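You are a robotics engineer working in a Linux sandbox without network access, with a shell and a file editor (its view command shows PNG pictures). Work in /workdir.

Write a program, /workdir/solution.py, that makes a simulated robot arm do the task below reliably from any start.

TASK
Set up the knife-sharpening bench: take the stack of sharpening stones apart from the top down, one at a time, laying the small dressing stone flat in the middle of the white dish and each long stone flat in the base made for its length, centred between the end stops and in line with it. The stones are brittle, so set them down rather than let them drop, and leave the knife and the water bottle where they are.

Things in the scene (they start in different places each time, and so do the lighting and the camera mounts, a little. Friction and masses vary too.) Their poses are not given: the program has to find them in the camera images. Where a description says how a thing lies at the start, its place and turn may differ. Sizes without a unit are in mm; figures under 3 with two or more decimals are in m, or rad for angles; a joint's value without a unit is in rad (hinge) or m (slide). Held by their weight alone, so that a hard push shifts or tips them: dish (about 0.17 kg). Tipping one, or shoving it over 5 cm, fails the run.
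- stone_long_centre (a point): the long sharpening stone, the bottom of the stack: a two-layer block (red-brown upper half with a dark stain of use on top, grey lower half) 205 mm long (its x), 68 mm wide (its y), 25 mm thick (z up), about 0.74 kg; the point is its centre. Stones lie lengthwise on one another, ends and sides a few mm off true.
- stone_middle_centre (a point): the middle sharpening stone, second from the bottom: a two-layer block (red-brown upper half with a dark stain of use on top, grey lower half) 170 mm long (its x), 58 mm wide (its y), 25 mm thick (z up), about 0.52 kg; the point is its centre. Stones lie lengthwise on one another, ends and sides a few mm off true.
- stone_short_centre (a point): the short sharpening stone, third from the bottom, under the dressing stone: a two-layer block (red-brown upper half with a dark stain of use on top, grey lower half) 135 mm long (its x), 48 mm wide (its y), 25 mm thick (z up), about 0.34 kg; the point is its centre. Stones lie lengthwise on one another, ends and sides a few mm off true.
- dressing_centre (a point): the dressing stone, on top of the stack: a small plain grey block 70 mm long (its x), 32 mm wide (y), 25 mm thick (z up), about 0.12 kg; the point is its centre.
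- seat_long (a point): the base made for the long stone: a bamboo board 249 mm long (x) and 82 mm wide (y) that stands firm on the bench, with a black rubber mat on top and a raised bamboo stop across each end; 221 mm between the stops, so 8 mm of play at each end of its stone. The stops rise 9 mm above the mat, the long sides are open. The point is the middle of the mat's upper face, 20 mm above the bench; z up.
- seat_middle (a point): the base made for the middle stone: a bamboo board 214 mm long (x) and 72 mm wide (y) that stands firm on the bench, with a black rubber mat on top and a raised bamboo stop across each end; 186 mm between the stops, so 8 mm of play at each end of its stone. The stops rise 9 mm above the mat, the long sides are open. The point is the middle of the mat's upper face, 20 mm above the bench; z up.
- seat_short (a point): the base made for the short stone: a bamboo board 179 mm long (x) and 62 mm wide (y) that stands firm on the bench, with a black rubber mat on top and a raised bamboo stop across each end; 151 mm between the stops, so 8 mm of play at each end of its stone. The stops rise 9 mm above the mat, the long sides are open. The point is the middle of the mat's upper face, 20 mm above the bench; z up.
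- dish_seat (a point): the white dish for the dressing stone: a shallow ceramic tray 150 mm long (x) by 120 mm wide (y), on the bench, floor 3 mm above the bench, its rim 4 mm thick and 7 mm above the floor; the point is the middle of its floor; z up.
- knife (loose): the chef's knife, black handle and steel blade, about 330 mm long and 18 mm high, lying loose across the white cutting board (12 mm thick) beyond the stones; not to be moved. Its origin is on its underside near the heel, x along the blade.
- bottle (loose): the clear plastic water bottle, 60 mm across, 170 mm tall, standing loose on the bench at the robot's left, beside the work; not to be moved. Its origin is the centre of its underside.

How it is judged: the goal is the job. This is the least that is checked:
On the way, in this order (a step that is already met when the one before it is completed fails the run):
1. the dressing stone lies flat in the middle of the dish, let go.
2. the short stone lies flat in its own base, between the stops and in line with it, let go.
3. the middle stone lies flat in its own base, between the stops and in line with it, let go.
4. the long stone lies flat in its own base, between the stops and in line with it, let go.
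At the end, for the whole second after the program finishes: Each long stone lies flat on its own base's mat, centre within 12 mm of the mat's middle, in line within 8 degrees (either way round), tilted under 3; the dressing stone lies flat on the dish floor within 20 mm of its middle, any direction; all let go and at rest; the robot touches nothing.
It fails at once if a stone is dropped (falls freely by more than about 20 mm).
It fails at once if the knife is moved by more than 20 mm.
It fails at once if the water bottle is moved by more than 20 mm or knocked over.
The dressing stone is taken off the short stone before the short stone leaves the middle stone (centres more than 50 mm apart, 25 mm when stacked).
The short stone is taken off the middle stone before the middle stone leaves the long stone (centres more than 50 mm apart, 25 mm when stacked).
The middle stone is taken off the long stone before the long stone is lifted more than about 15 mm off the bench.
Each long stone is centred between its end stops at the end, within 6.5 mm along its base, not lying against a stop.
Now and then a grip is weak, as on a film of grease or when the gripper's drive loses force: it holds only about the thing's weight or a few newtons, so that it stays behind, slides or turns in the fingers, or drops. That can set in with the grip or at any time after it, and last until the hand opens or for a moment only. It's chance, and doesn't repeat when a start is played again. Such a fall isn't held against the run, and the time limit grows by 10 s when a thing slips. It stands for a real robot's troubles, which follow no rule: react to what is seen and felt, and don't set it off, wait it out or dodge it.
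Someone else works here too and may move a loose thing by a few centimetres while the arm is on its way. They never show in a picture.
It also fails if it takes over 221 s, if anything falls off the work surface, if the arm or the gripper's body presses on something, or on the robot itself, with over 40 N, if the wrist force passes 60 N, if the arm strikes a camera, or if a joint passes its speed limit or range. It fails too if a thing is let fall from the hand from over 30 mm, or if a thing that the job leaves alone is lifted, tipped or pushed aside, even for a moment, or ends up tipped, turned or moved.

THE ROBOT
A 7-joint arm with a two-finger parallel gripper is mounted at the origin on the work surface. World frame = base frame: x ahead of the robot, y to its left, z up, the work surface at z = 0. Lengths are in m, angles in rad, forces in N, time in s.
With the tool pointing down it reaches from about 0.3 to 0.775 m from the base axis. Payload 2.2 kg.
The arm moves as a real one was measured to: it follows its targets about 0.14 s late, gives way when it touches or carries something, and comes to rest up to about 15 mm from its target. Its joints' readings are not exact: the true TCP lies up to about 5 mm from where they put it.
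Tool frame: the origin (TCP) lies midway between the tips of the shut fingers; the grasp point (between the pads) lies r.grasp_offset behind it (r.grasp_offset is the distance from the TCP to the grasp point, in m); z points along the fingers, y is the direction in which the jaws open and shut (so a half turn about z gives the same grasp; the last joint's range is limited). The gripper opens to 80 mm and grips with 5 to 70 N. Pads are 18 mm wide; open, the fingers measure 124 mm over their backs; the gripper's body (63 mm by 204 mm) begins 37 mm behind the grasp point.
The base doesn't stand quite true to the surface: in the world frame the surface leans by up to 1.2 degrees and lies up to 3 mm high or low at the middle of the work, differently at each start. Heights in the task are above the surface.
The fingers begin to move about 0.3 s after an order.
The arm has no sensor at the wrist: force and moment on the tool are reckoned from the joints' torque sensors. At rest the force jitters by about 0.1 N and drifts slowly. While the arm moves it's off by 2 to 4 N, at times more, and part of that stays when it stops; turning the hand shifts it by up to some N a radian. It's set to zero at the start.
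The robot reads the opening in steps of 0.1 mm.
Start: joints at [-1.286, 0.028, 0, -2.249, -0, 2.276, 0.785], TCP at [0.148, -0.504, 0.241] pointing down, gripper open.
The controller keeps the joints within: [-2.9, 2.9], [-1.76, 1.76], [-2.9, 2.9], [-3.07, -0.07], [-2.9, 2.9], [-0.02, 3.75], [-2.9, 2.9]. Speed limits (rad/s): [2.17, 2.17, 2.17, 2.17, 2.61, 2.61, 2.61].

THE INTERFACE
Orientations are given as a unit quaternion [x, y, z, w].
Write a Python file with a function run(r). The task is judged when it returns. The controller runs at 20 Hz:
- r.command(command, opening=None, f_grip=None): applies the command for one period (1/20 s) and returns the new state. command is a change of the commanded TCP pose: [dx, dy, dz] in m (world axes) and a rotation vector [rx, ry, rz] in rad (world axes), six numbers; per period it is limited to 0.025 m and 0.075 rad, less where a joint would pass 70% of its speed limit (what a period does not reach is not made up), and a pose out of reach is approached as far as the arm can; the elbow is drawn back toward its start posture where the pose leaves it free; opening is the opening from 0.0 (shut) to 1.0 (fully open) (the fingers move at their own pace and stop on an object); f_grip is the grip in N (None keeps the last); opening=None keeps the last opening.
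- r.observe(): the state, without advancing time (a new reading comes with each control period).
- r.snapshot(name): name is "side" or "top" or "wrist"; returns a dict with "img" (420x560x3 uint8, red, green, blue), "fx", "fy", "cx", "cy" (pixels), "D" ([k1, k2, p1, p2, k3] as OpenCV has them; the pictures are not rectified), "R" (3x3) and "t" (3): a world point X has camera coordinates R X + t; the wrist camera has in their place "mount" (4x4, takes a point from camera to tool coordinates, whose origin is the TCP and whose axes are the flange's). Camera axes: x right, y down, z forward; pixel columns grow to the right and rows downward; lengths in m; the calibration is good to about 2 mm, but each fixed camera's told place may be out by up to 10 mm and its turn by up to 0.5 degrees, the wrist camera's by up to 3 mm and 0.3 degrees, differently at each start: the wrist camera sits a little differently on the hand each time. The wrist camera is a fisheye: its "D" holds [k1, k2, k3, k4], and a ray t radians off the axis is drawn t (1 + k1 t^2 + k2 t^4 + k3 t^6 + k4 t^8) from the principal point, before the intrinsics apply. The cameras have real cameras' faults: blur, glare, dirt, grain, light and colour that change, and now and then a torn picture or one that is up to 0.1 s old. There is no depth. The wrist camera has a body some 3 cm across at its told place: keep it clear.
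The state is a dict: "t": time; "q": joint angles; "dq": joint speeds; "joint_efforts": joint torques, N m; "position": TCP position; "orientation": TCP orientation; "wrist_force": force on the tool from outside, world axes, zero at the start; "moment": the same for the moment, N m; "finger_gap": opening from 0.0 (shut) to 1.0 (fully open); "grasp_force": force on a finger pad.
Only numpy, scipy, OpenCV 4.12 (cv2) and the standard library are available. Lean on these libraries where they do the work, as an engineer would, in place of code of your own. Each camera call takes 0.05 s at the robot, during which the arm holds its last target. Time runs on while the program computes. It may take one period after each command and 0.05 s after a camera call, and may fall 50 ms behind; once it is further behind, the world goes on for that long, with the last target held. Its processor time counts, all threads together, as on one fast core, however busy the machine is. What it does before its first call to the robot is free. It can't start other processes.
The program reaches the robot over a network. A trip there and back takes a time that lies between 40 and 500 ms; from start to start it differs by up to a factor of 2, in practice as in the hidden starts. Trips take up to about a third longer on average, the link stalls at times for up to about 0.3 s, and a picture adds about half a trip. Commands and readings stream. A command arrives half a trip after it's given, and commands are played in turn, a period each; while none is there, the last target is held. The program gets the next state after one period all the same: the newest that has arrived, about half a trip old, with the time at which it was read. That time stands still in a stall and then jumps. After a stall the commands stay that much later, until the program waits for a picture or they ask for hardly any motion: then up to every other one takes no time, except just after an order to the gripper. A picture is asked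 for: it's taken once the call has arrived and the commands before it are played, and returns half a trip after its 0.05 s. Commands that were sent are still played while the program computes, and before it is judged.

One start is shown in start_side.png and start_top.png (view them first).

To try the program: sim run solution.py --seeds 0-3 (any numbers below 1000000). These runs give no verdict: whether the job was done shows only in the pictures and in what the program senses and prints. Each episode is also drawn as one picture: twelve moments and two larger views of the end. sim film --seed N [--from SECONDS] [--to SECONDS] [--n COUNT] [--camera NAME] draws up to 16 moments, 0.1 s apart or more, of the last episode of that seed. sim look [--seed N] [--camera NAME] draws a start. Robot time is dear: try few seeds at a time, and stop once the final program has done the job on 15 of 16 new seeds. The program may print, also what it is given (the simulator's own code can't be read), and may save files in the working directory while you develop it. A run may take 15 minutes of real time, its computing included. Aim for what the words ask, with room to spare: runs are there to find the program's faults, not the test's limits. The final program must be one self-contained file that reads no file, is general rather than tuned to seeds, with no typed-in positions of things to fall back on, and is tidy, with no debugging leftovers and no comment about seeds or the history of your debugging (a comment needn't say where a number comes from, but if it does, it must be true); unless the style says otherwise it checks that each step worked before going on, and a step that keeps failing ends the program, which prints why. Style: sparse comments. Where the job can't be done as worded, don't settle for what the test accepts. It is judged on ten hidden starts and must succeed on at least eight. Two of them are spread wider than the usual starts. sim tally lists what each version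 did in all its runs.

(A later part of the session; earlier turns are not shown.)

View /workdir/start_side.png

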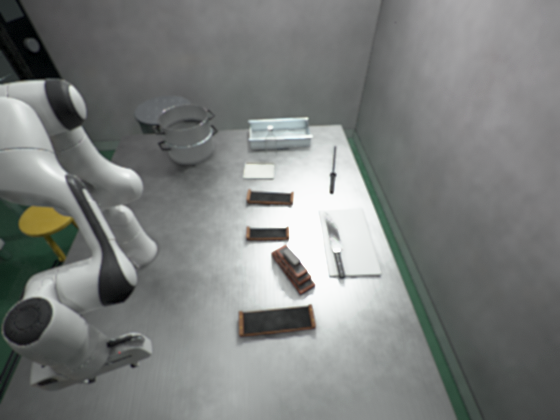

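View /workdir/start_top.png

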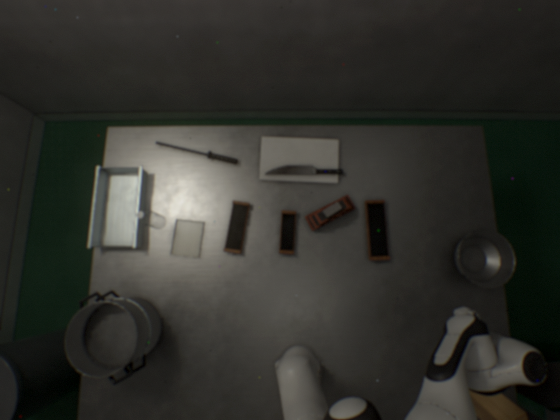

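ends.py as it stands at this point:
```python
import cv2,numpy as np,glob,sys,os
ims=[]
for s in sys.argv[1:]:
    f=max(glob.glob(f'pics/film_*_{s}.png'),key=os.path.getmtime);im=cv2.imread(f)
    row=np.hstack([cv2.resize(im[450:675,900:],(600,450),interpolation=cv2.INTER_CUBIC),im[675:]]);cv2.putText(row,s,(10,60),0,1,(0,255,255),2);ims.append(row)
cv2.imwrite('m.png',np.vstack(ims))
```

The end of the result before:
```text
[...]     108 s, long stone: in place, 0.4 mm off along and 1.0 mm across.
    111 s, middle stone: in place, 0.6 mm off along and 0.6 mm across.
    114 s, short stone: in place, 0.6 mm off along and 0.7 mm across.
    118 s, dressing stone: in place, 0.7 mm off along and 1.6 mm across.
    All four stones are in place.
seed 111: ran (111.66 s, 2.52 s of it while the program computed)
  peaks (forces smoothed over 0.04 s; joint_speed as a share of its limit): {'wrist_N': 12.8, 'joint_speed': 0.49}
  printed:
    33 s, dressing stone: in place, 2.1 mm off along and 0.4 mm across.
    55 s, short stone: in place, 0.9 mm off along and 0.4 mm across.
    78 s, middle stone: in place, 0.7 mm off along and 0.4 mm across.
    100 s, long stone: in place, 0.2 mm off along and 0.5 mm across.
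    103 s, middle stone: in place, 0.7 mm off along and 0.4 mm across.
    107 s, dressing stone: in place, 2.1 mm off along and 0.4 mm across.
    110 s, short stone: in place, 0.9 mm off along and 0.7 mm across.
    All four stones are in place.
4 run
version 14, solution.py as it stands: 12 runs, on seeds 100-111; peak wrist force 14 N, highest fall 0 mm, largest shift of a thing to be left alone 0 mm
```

```bash
cd /workdir && python3 ends.py 108 109 110 111; sim film --seed 109 --from 130 --to 159 --n 16 --camera wrist
```

View /workdir/m.png

View /workdir/pics/part_3_109.png

```text
picture: /workdir/pics/part_3_109.png
```

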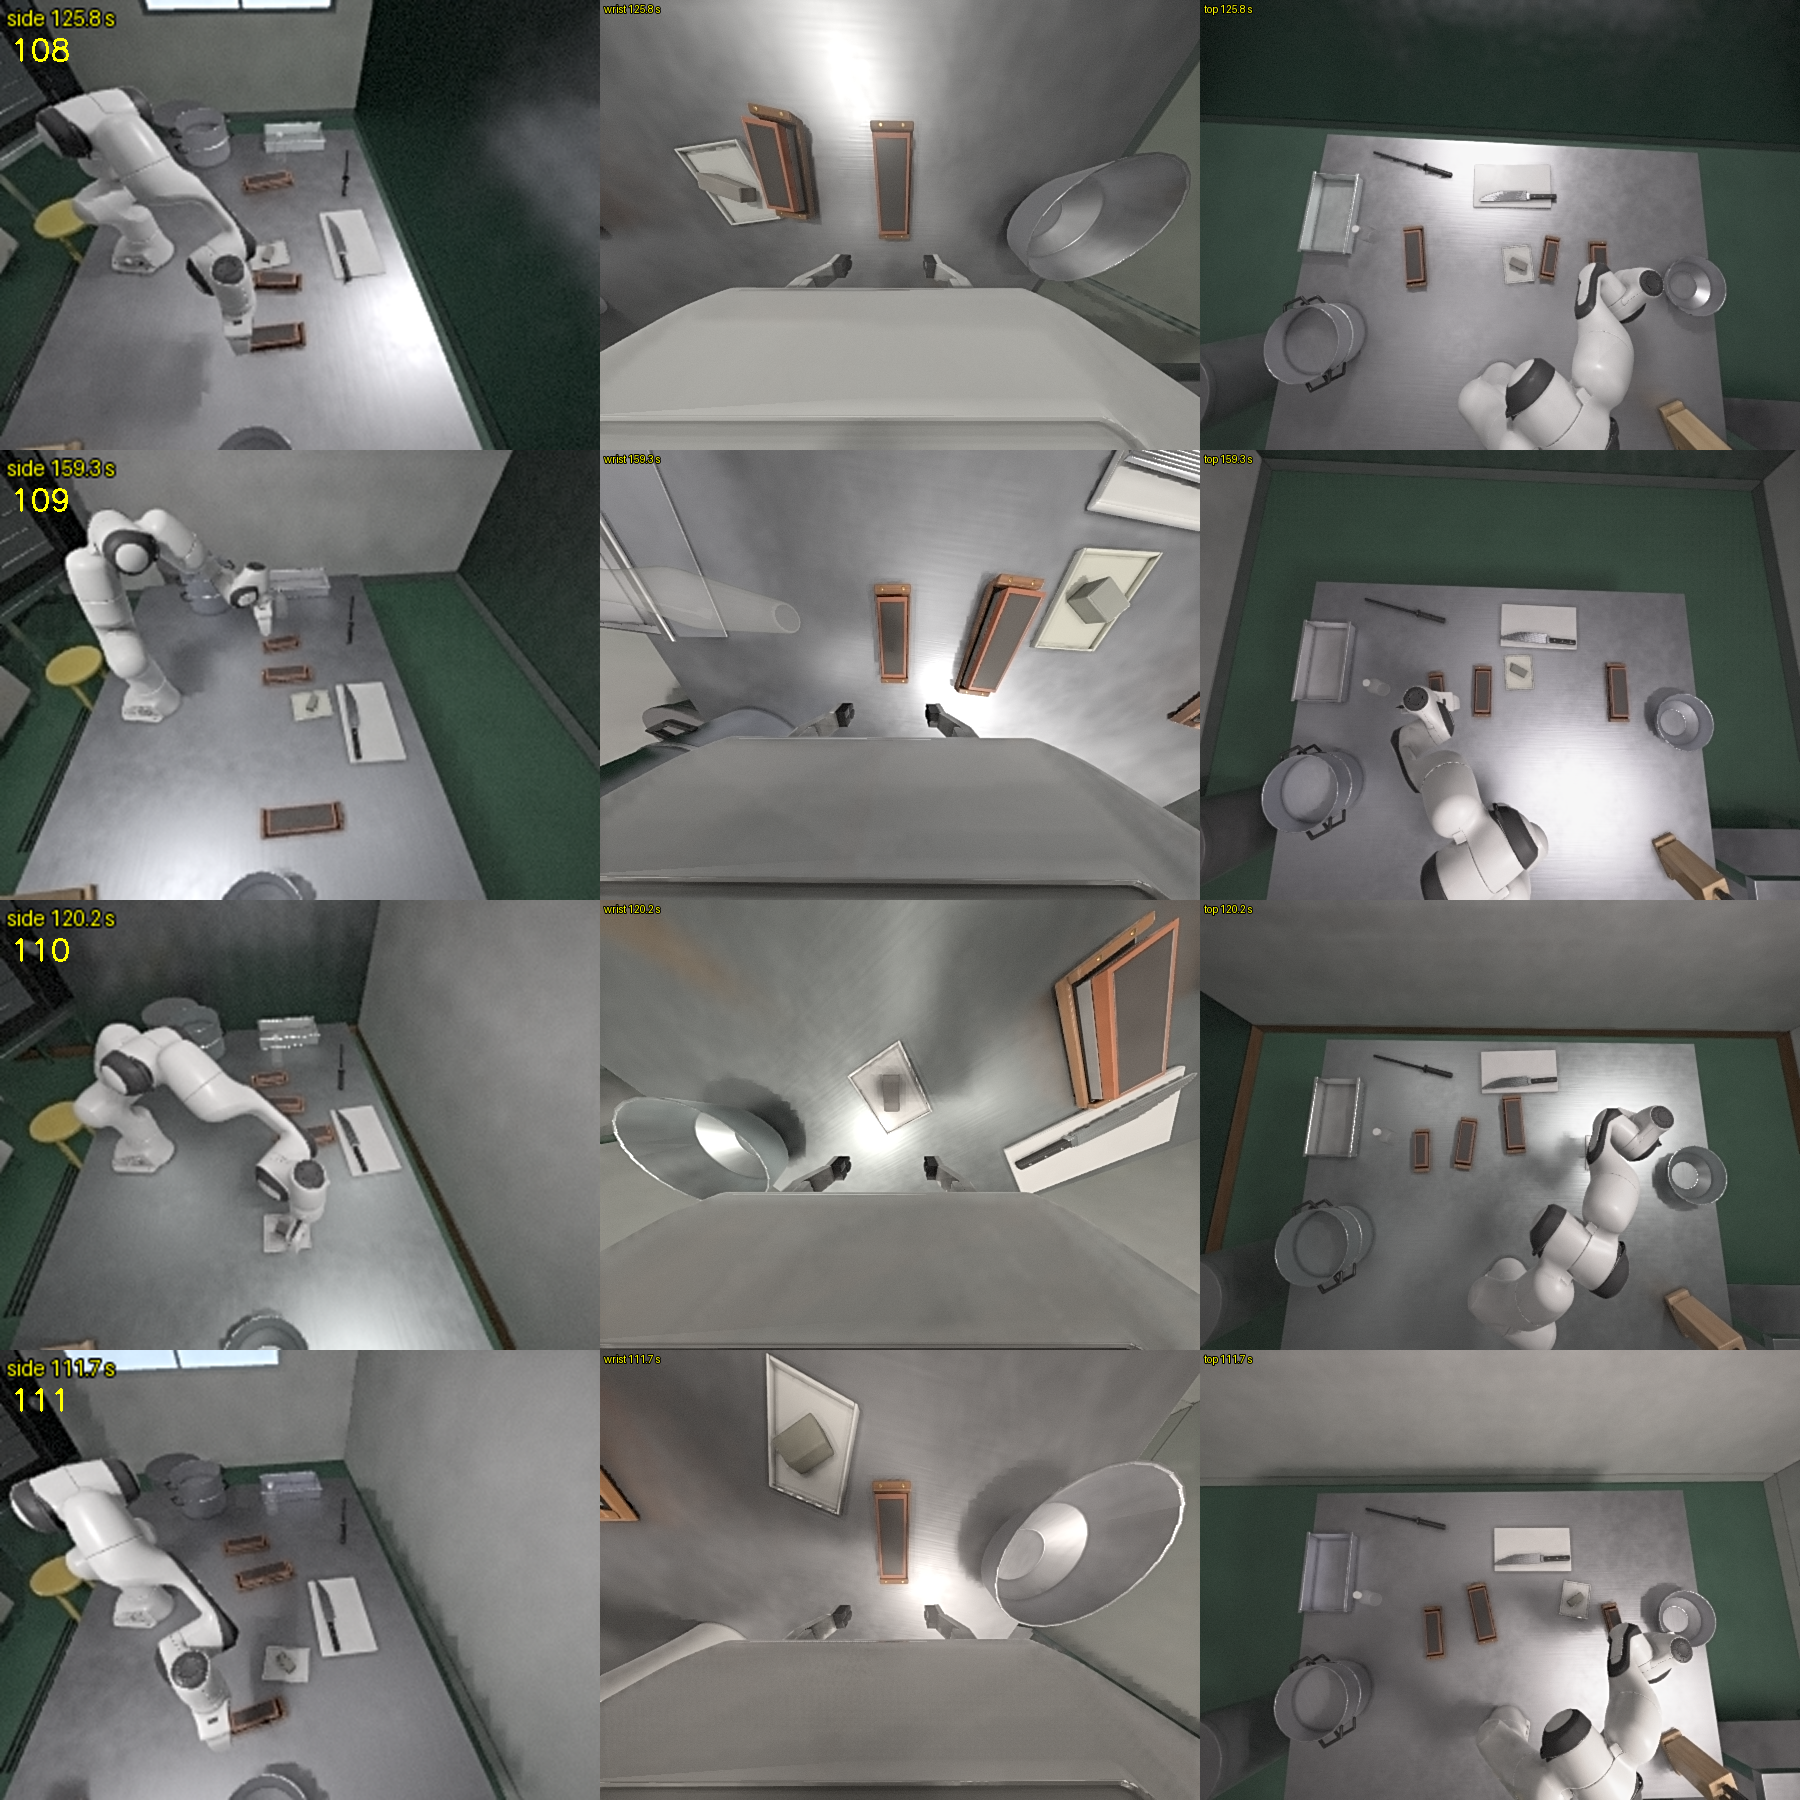

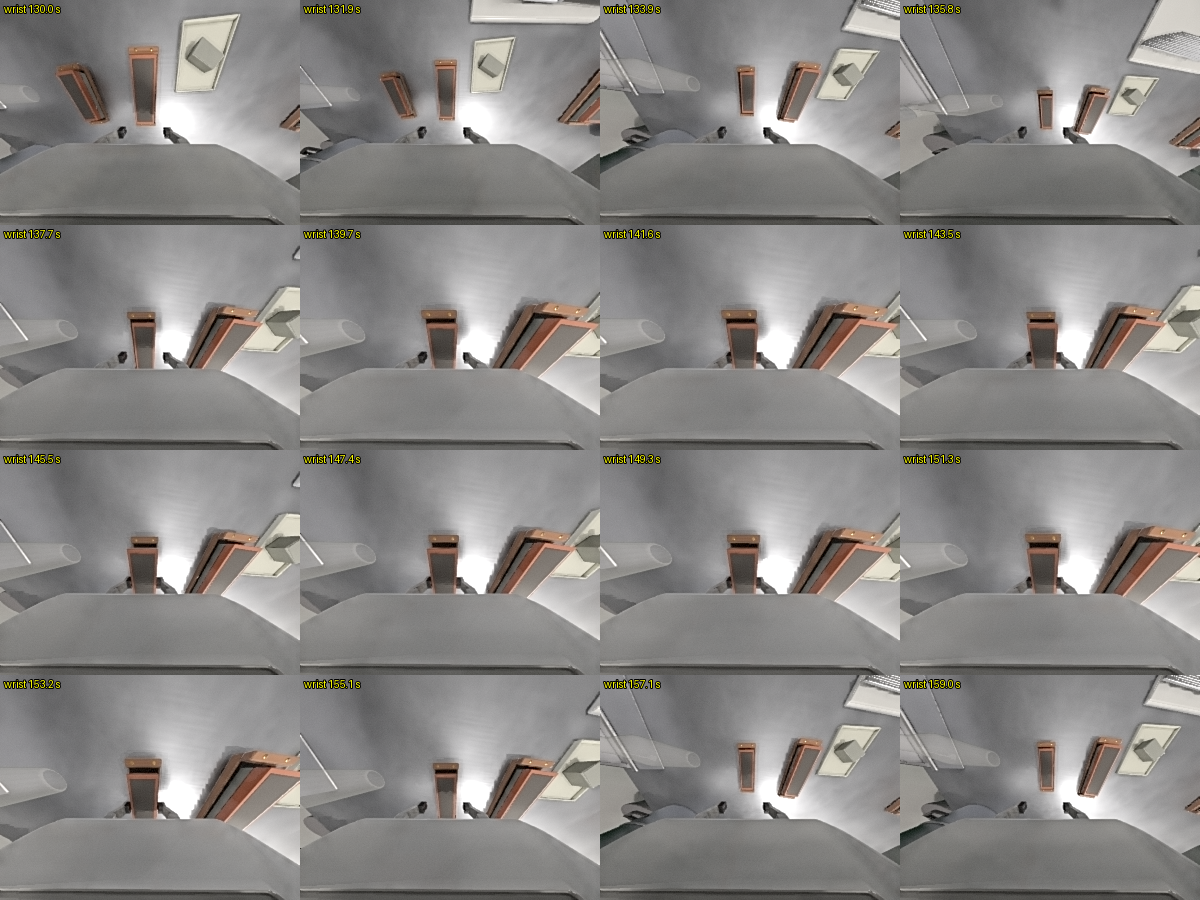

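```bash
cd /workdir && sim run solution.py --seeds 112-115 2>&1 | grep -v drawn; python3 ends.py 112 113 114 115; sim tally | tail -1
```

View /workdir/m.png

```text
seed 112: ran (123.09 s, 2.38 s of it while the program computed)
  peaks (forces smoothed over 0.04 s; joint_speed as a share of its limit): {'wrist_N': 13.67, 'joint_speed': 0.48}
  printed:
    36 s, dressing stone: in place, 1.3 mm off along and 2.4 mm across.
    62 s, short stone: in place, 0.5 mm off along and 0.3 mm across.
    84 s, middle stone: in place, 0.5 mm off along and 0.4 mm across.
    107 s, long stone: in place, 0.5 mm off along and 0.6 mm across.
    113 s, middle stone: in place, 0.4 mm off along and 0.3 mm across.
    117 s, dressing stone: in place, 1.4 mm off along and 2.6 mm across.
    122 s, short stone: in place, 0.4 mm off along and 0.1 mm across.
    All four stones are in place.
seed 113: ran (124.73 s, 2.46 s of it while the program computed)
  peaks (forces smoothed over 0.04 s; joint_speed as a share of its limit): {'wrist_N': 11.6, 'joint_speed': 0.41}
  printed:
    39 s, dressing stone: in place, 3.0 mm off along and 2.2 mm across.
    65 s, short stone: in place, 1.0 mm off along and 0.6 mm across.
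    88 s, middle stone: in place, 0.1 mm off along and 0.0 mm across.
    113 s, long stone: in place, 0.5 mm off along and 0.1 mm across.
    116 s, short stone: in place, 1.2 mm off along and 0.6 mm across.
    120 s, middle stone: in place, 0.7 mm off along and 0.1 mm across.
    123 s, dressing stone: in place, 0.9 mm off along and 2.3 mm across.
    All four stones are in place.
seed 114: ran (134.15 s, 2.82 s of it while the program computed)
  peaks (forces smoothed over 0.04 s; joint_speed as a share of its limit): {'wrist_N': 11.53, 'joint_speed': 0.43}
  printed:
    33 s, dressing stone: in place, 0.9 mm off along and 0.8 mm across.
    45 s, short stone: it fell out of the fingers.
    72 s, short stone: in place, 1.5 mm off along and 0.5 mm across.
    98 s, middle stone: in place, 1.4 mm off along and 1.2 mm across.
    123 s, long stone: in place, 0.9 mm off along and 2.1 mm across.
    125 s, dressing stone: in place, 2.2 mm off along and 1.6 mm across.
    129 s, middle stone: in place, 1.1 mm off along and 1.2 mm across.
    133 s, short stone: in place, 1.3 mm off along and 0.7 mm across.
    All four stones are in place.
seed 115: ran (155.17 s, 2.63 s of it while the program computed)
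  peaks (forces smoothed over 0.04 s; joint_speed as a share of its limit): {'wrist_N': 10.9, 'joint_speed': 0.35}
  printed:
    24 s, dressing stone: it fell out of the fingers.
    59 s, dressing stone: in place, 5.7 mm off along and 0.5 mm across.
    86 s, short stone: in place, 1.1 mm off along and 0.5 mm across.
    113 s, middle stone: in place, 1.5 mm off along and 0.4 mm across.
    143 s, long stone: in place, 0.7 mm off along and 0.2 mm across.
    146 s, middle stone: in place, 1.6 mm off along and 0.4 mm across.
    150 s, dressing stone: in place, 6.1 mm off along and 0.2 mm across.
    154 s, short stone: in place, 1.0 mm off along and 0.7 mm across.
    All four stones are in place.
4 run
version 14, solution.py as it stands: 16 runs, on seeds 100-115; peak wrist force 14 N, highest fall 0 mm, largest shift of a thing to be left alone 0 mm
```

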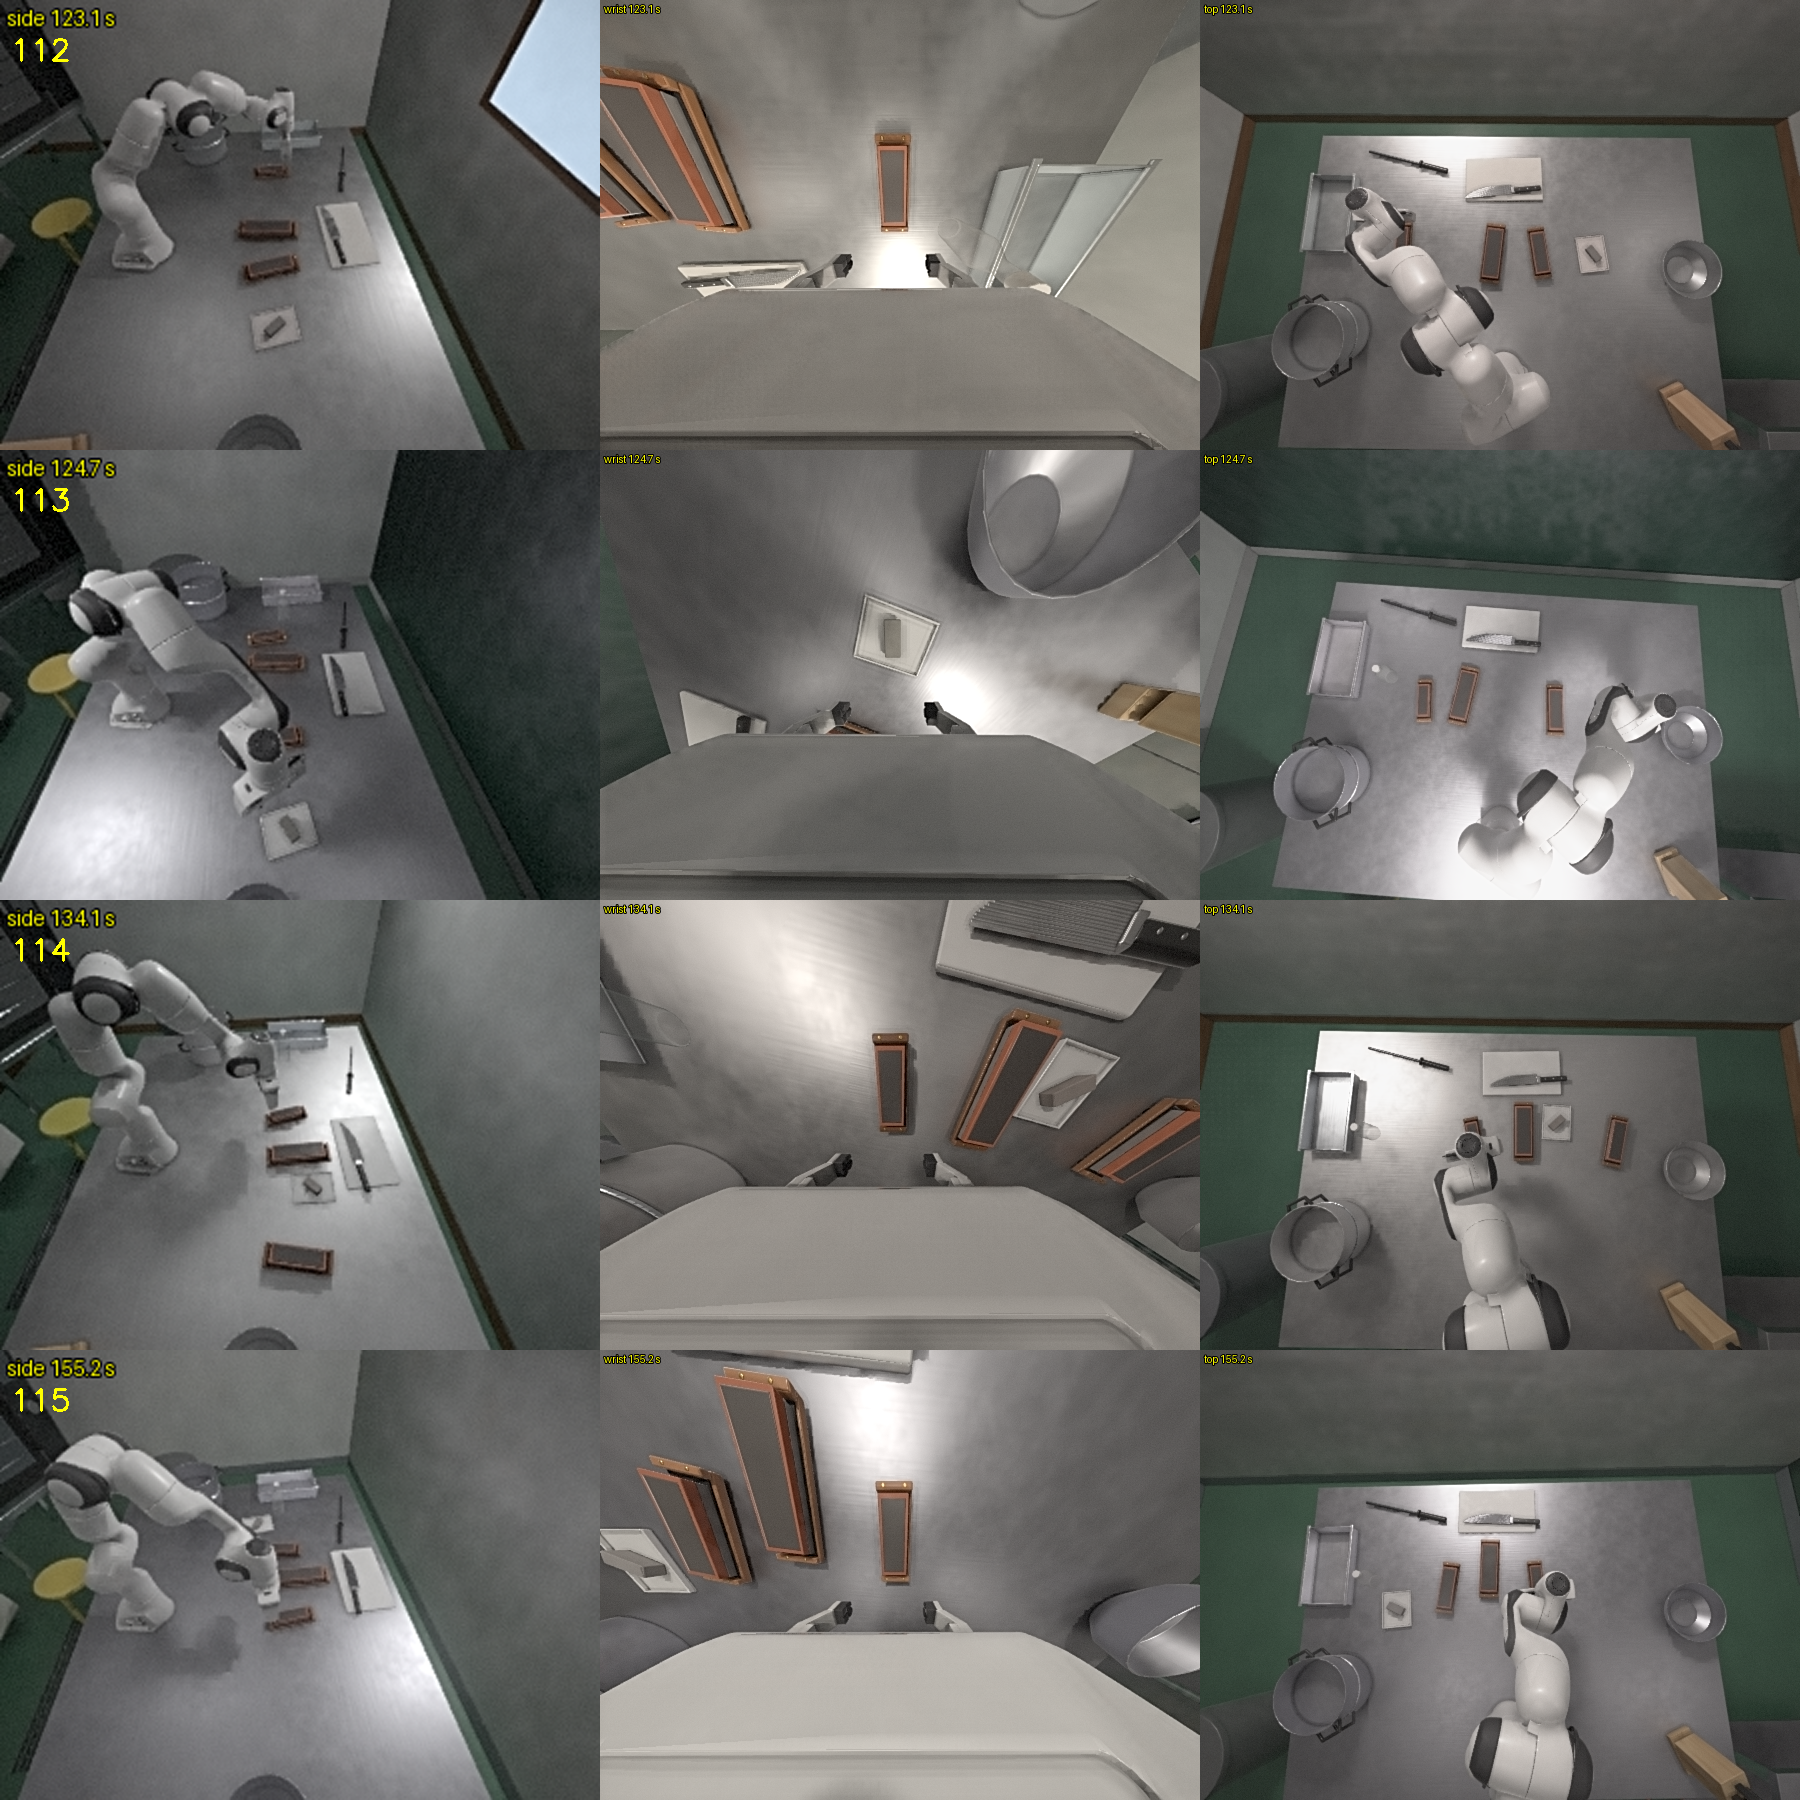

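```bash
cd /workdir && sim film --seed 115 --from 21.5 --to 26 --n 12 --camera wrist; grep -nE "open\(|pickle|seed|debug|TODO|^import|^from" solution.py; wc -l solution.py; sim tally
```

View /workdir/pics/part_4_115.png

```text
picture: /workdir/pics/part_4_115.png
6:from itertools import product
8:import cv2
9:import numpy as np
10:from scipy.optimize import brentq
11:from scipy.spatial.transform import Rotation
1150 solution.py
versions 1-2: 3 runs
version 3, probe3.py: 1 runs, on seeds 17; peak wrist force 2 N, highest fall 0 mm, largest shift of a thing to be left alone 0 mm
version 4, debug.py: 2 runs, on seeds 0-1; peak wrist force 6 N, highest fall 1 mm, largest shift of a thing to be left alone 0 mm
version 5, debug.py: 2 runs, on seeds 0-1; peak wrist force 10 N, highest fall 0 mm, largest shift of a thing to be left alone 0 mm
version 6, debug.py: 4 runs, on seeds 2-5; peak wrist force 16 N, highest fall 0 mm, largest shift of a thing to be left alone 6 mm
version 7, debug.py: 4 runs, on seeds 6-9; peak wrist force 60 N, highest fall 0 mm, largest shift of a thing to be left alone 0 mm
version 8, dropA.py: 1 runs, on seeds 4; peak wrist force 19 N, highest fall 2 mm, largest shift of a thing to be left alone 0 mm
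version 9, dropB.py: 1 runs, on seeds 4; peak wrist force 14 N, highest fall 3 mm, largest shift of a thing to be left alone 0 mm
version 10, dropC.py: 1 runs, on seeds 9; peak wrist force 22 N, highest fall 2 mm, largest shift of a thing to be left alone 0 mm
version 11, dropB.py: 1 runs, on seeds 4; peak wrist force 13 N, highest fall 3 mm, largest shift of a thing to be left alone 0 mm
version 12, debug.py: 1 runs, on seeds 2; peak wrist force 11 N, highest fall 0 mm, largest shift of a thing to be left alone 0 mm
version 13, offc.py: 1 runs, on seeds 8; peak wrist force 13 N, highest fall 0 mm, largest shift of a thing to be left alone 0 mm
version 14, solution.py as it stands: 16 runs, on seeds 100-115; peak wrist force 14 N, highest fall 0 mm, largest shift of a thing to be left alone 0 mm
```

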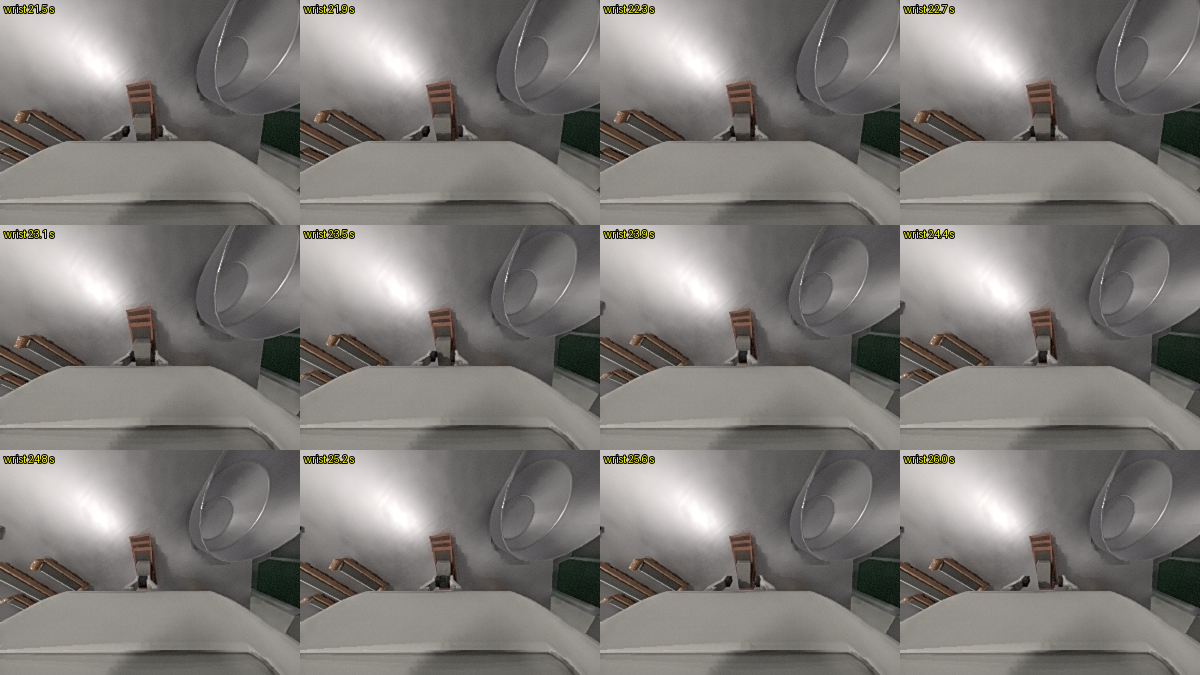

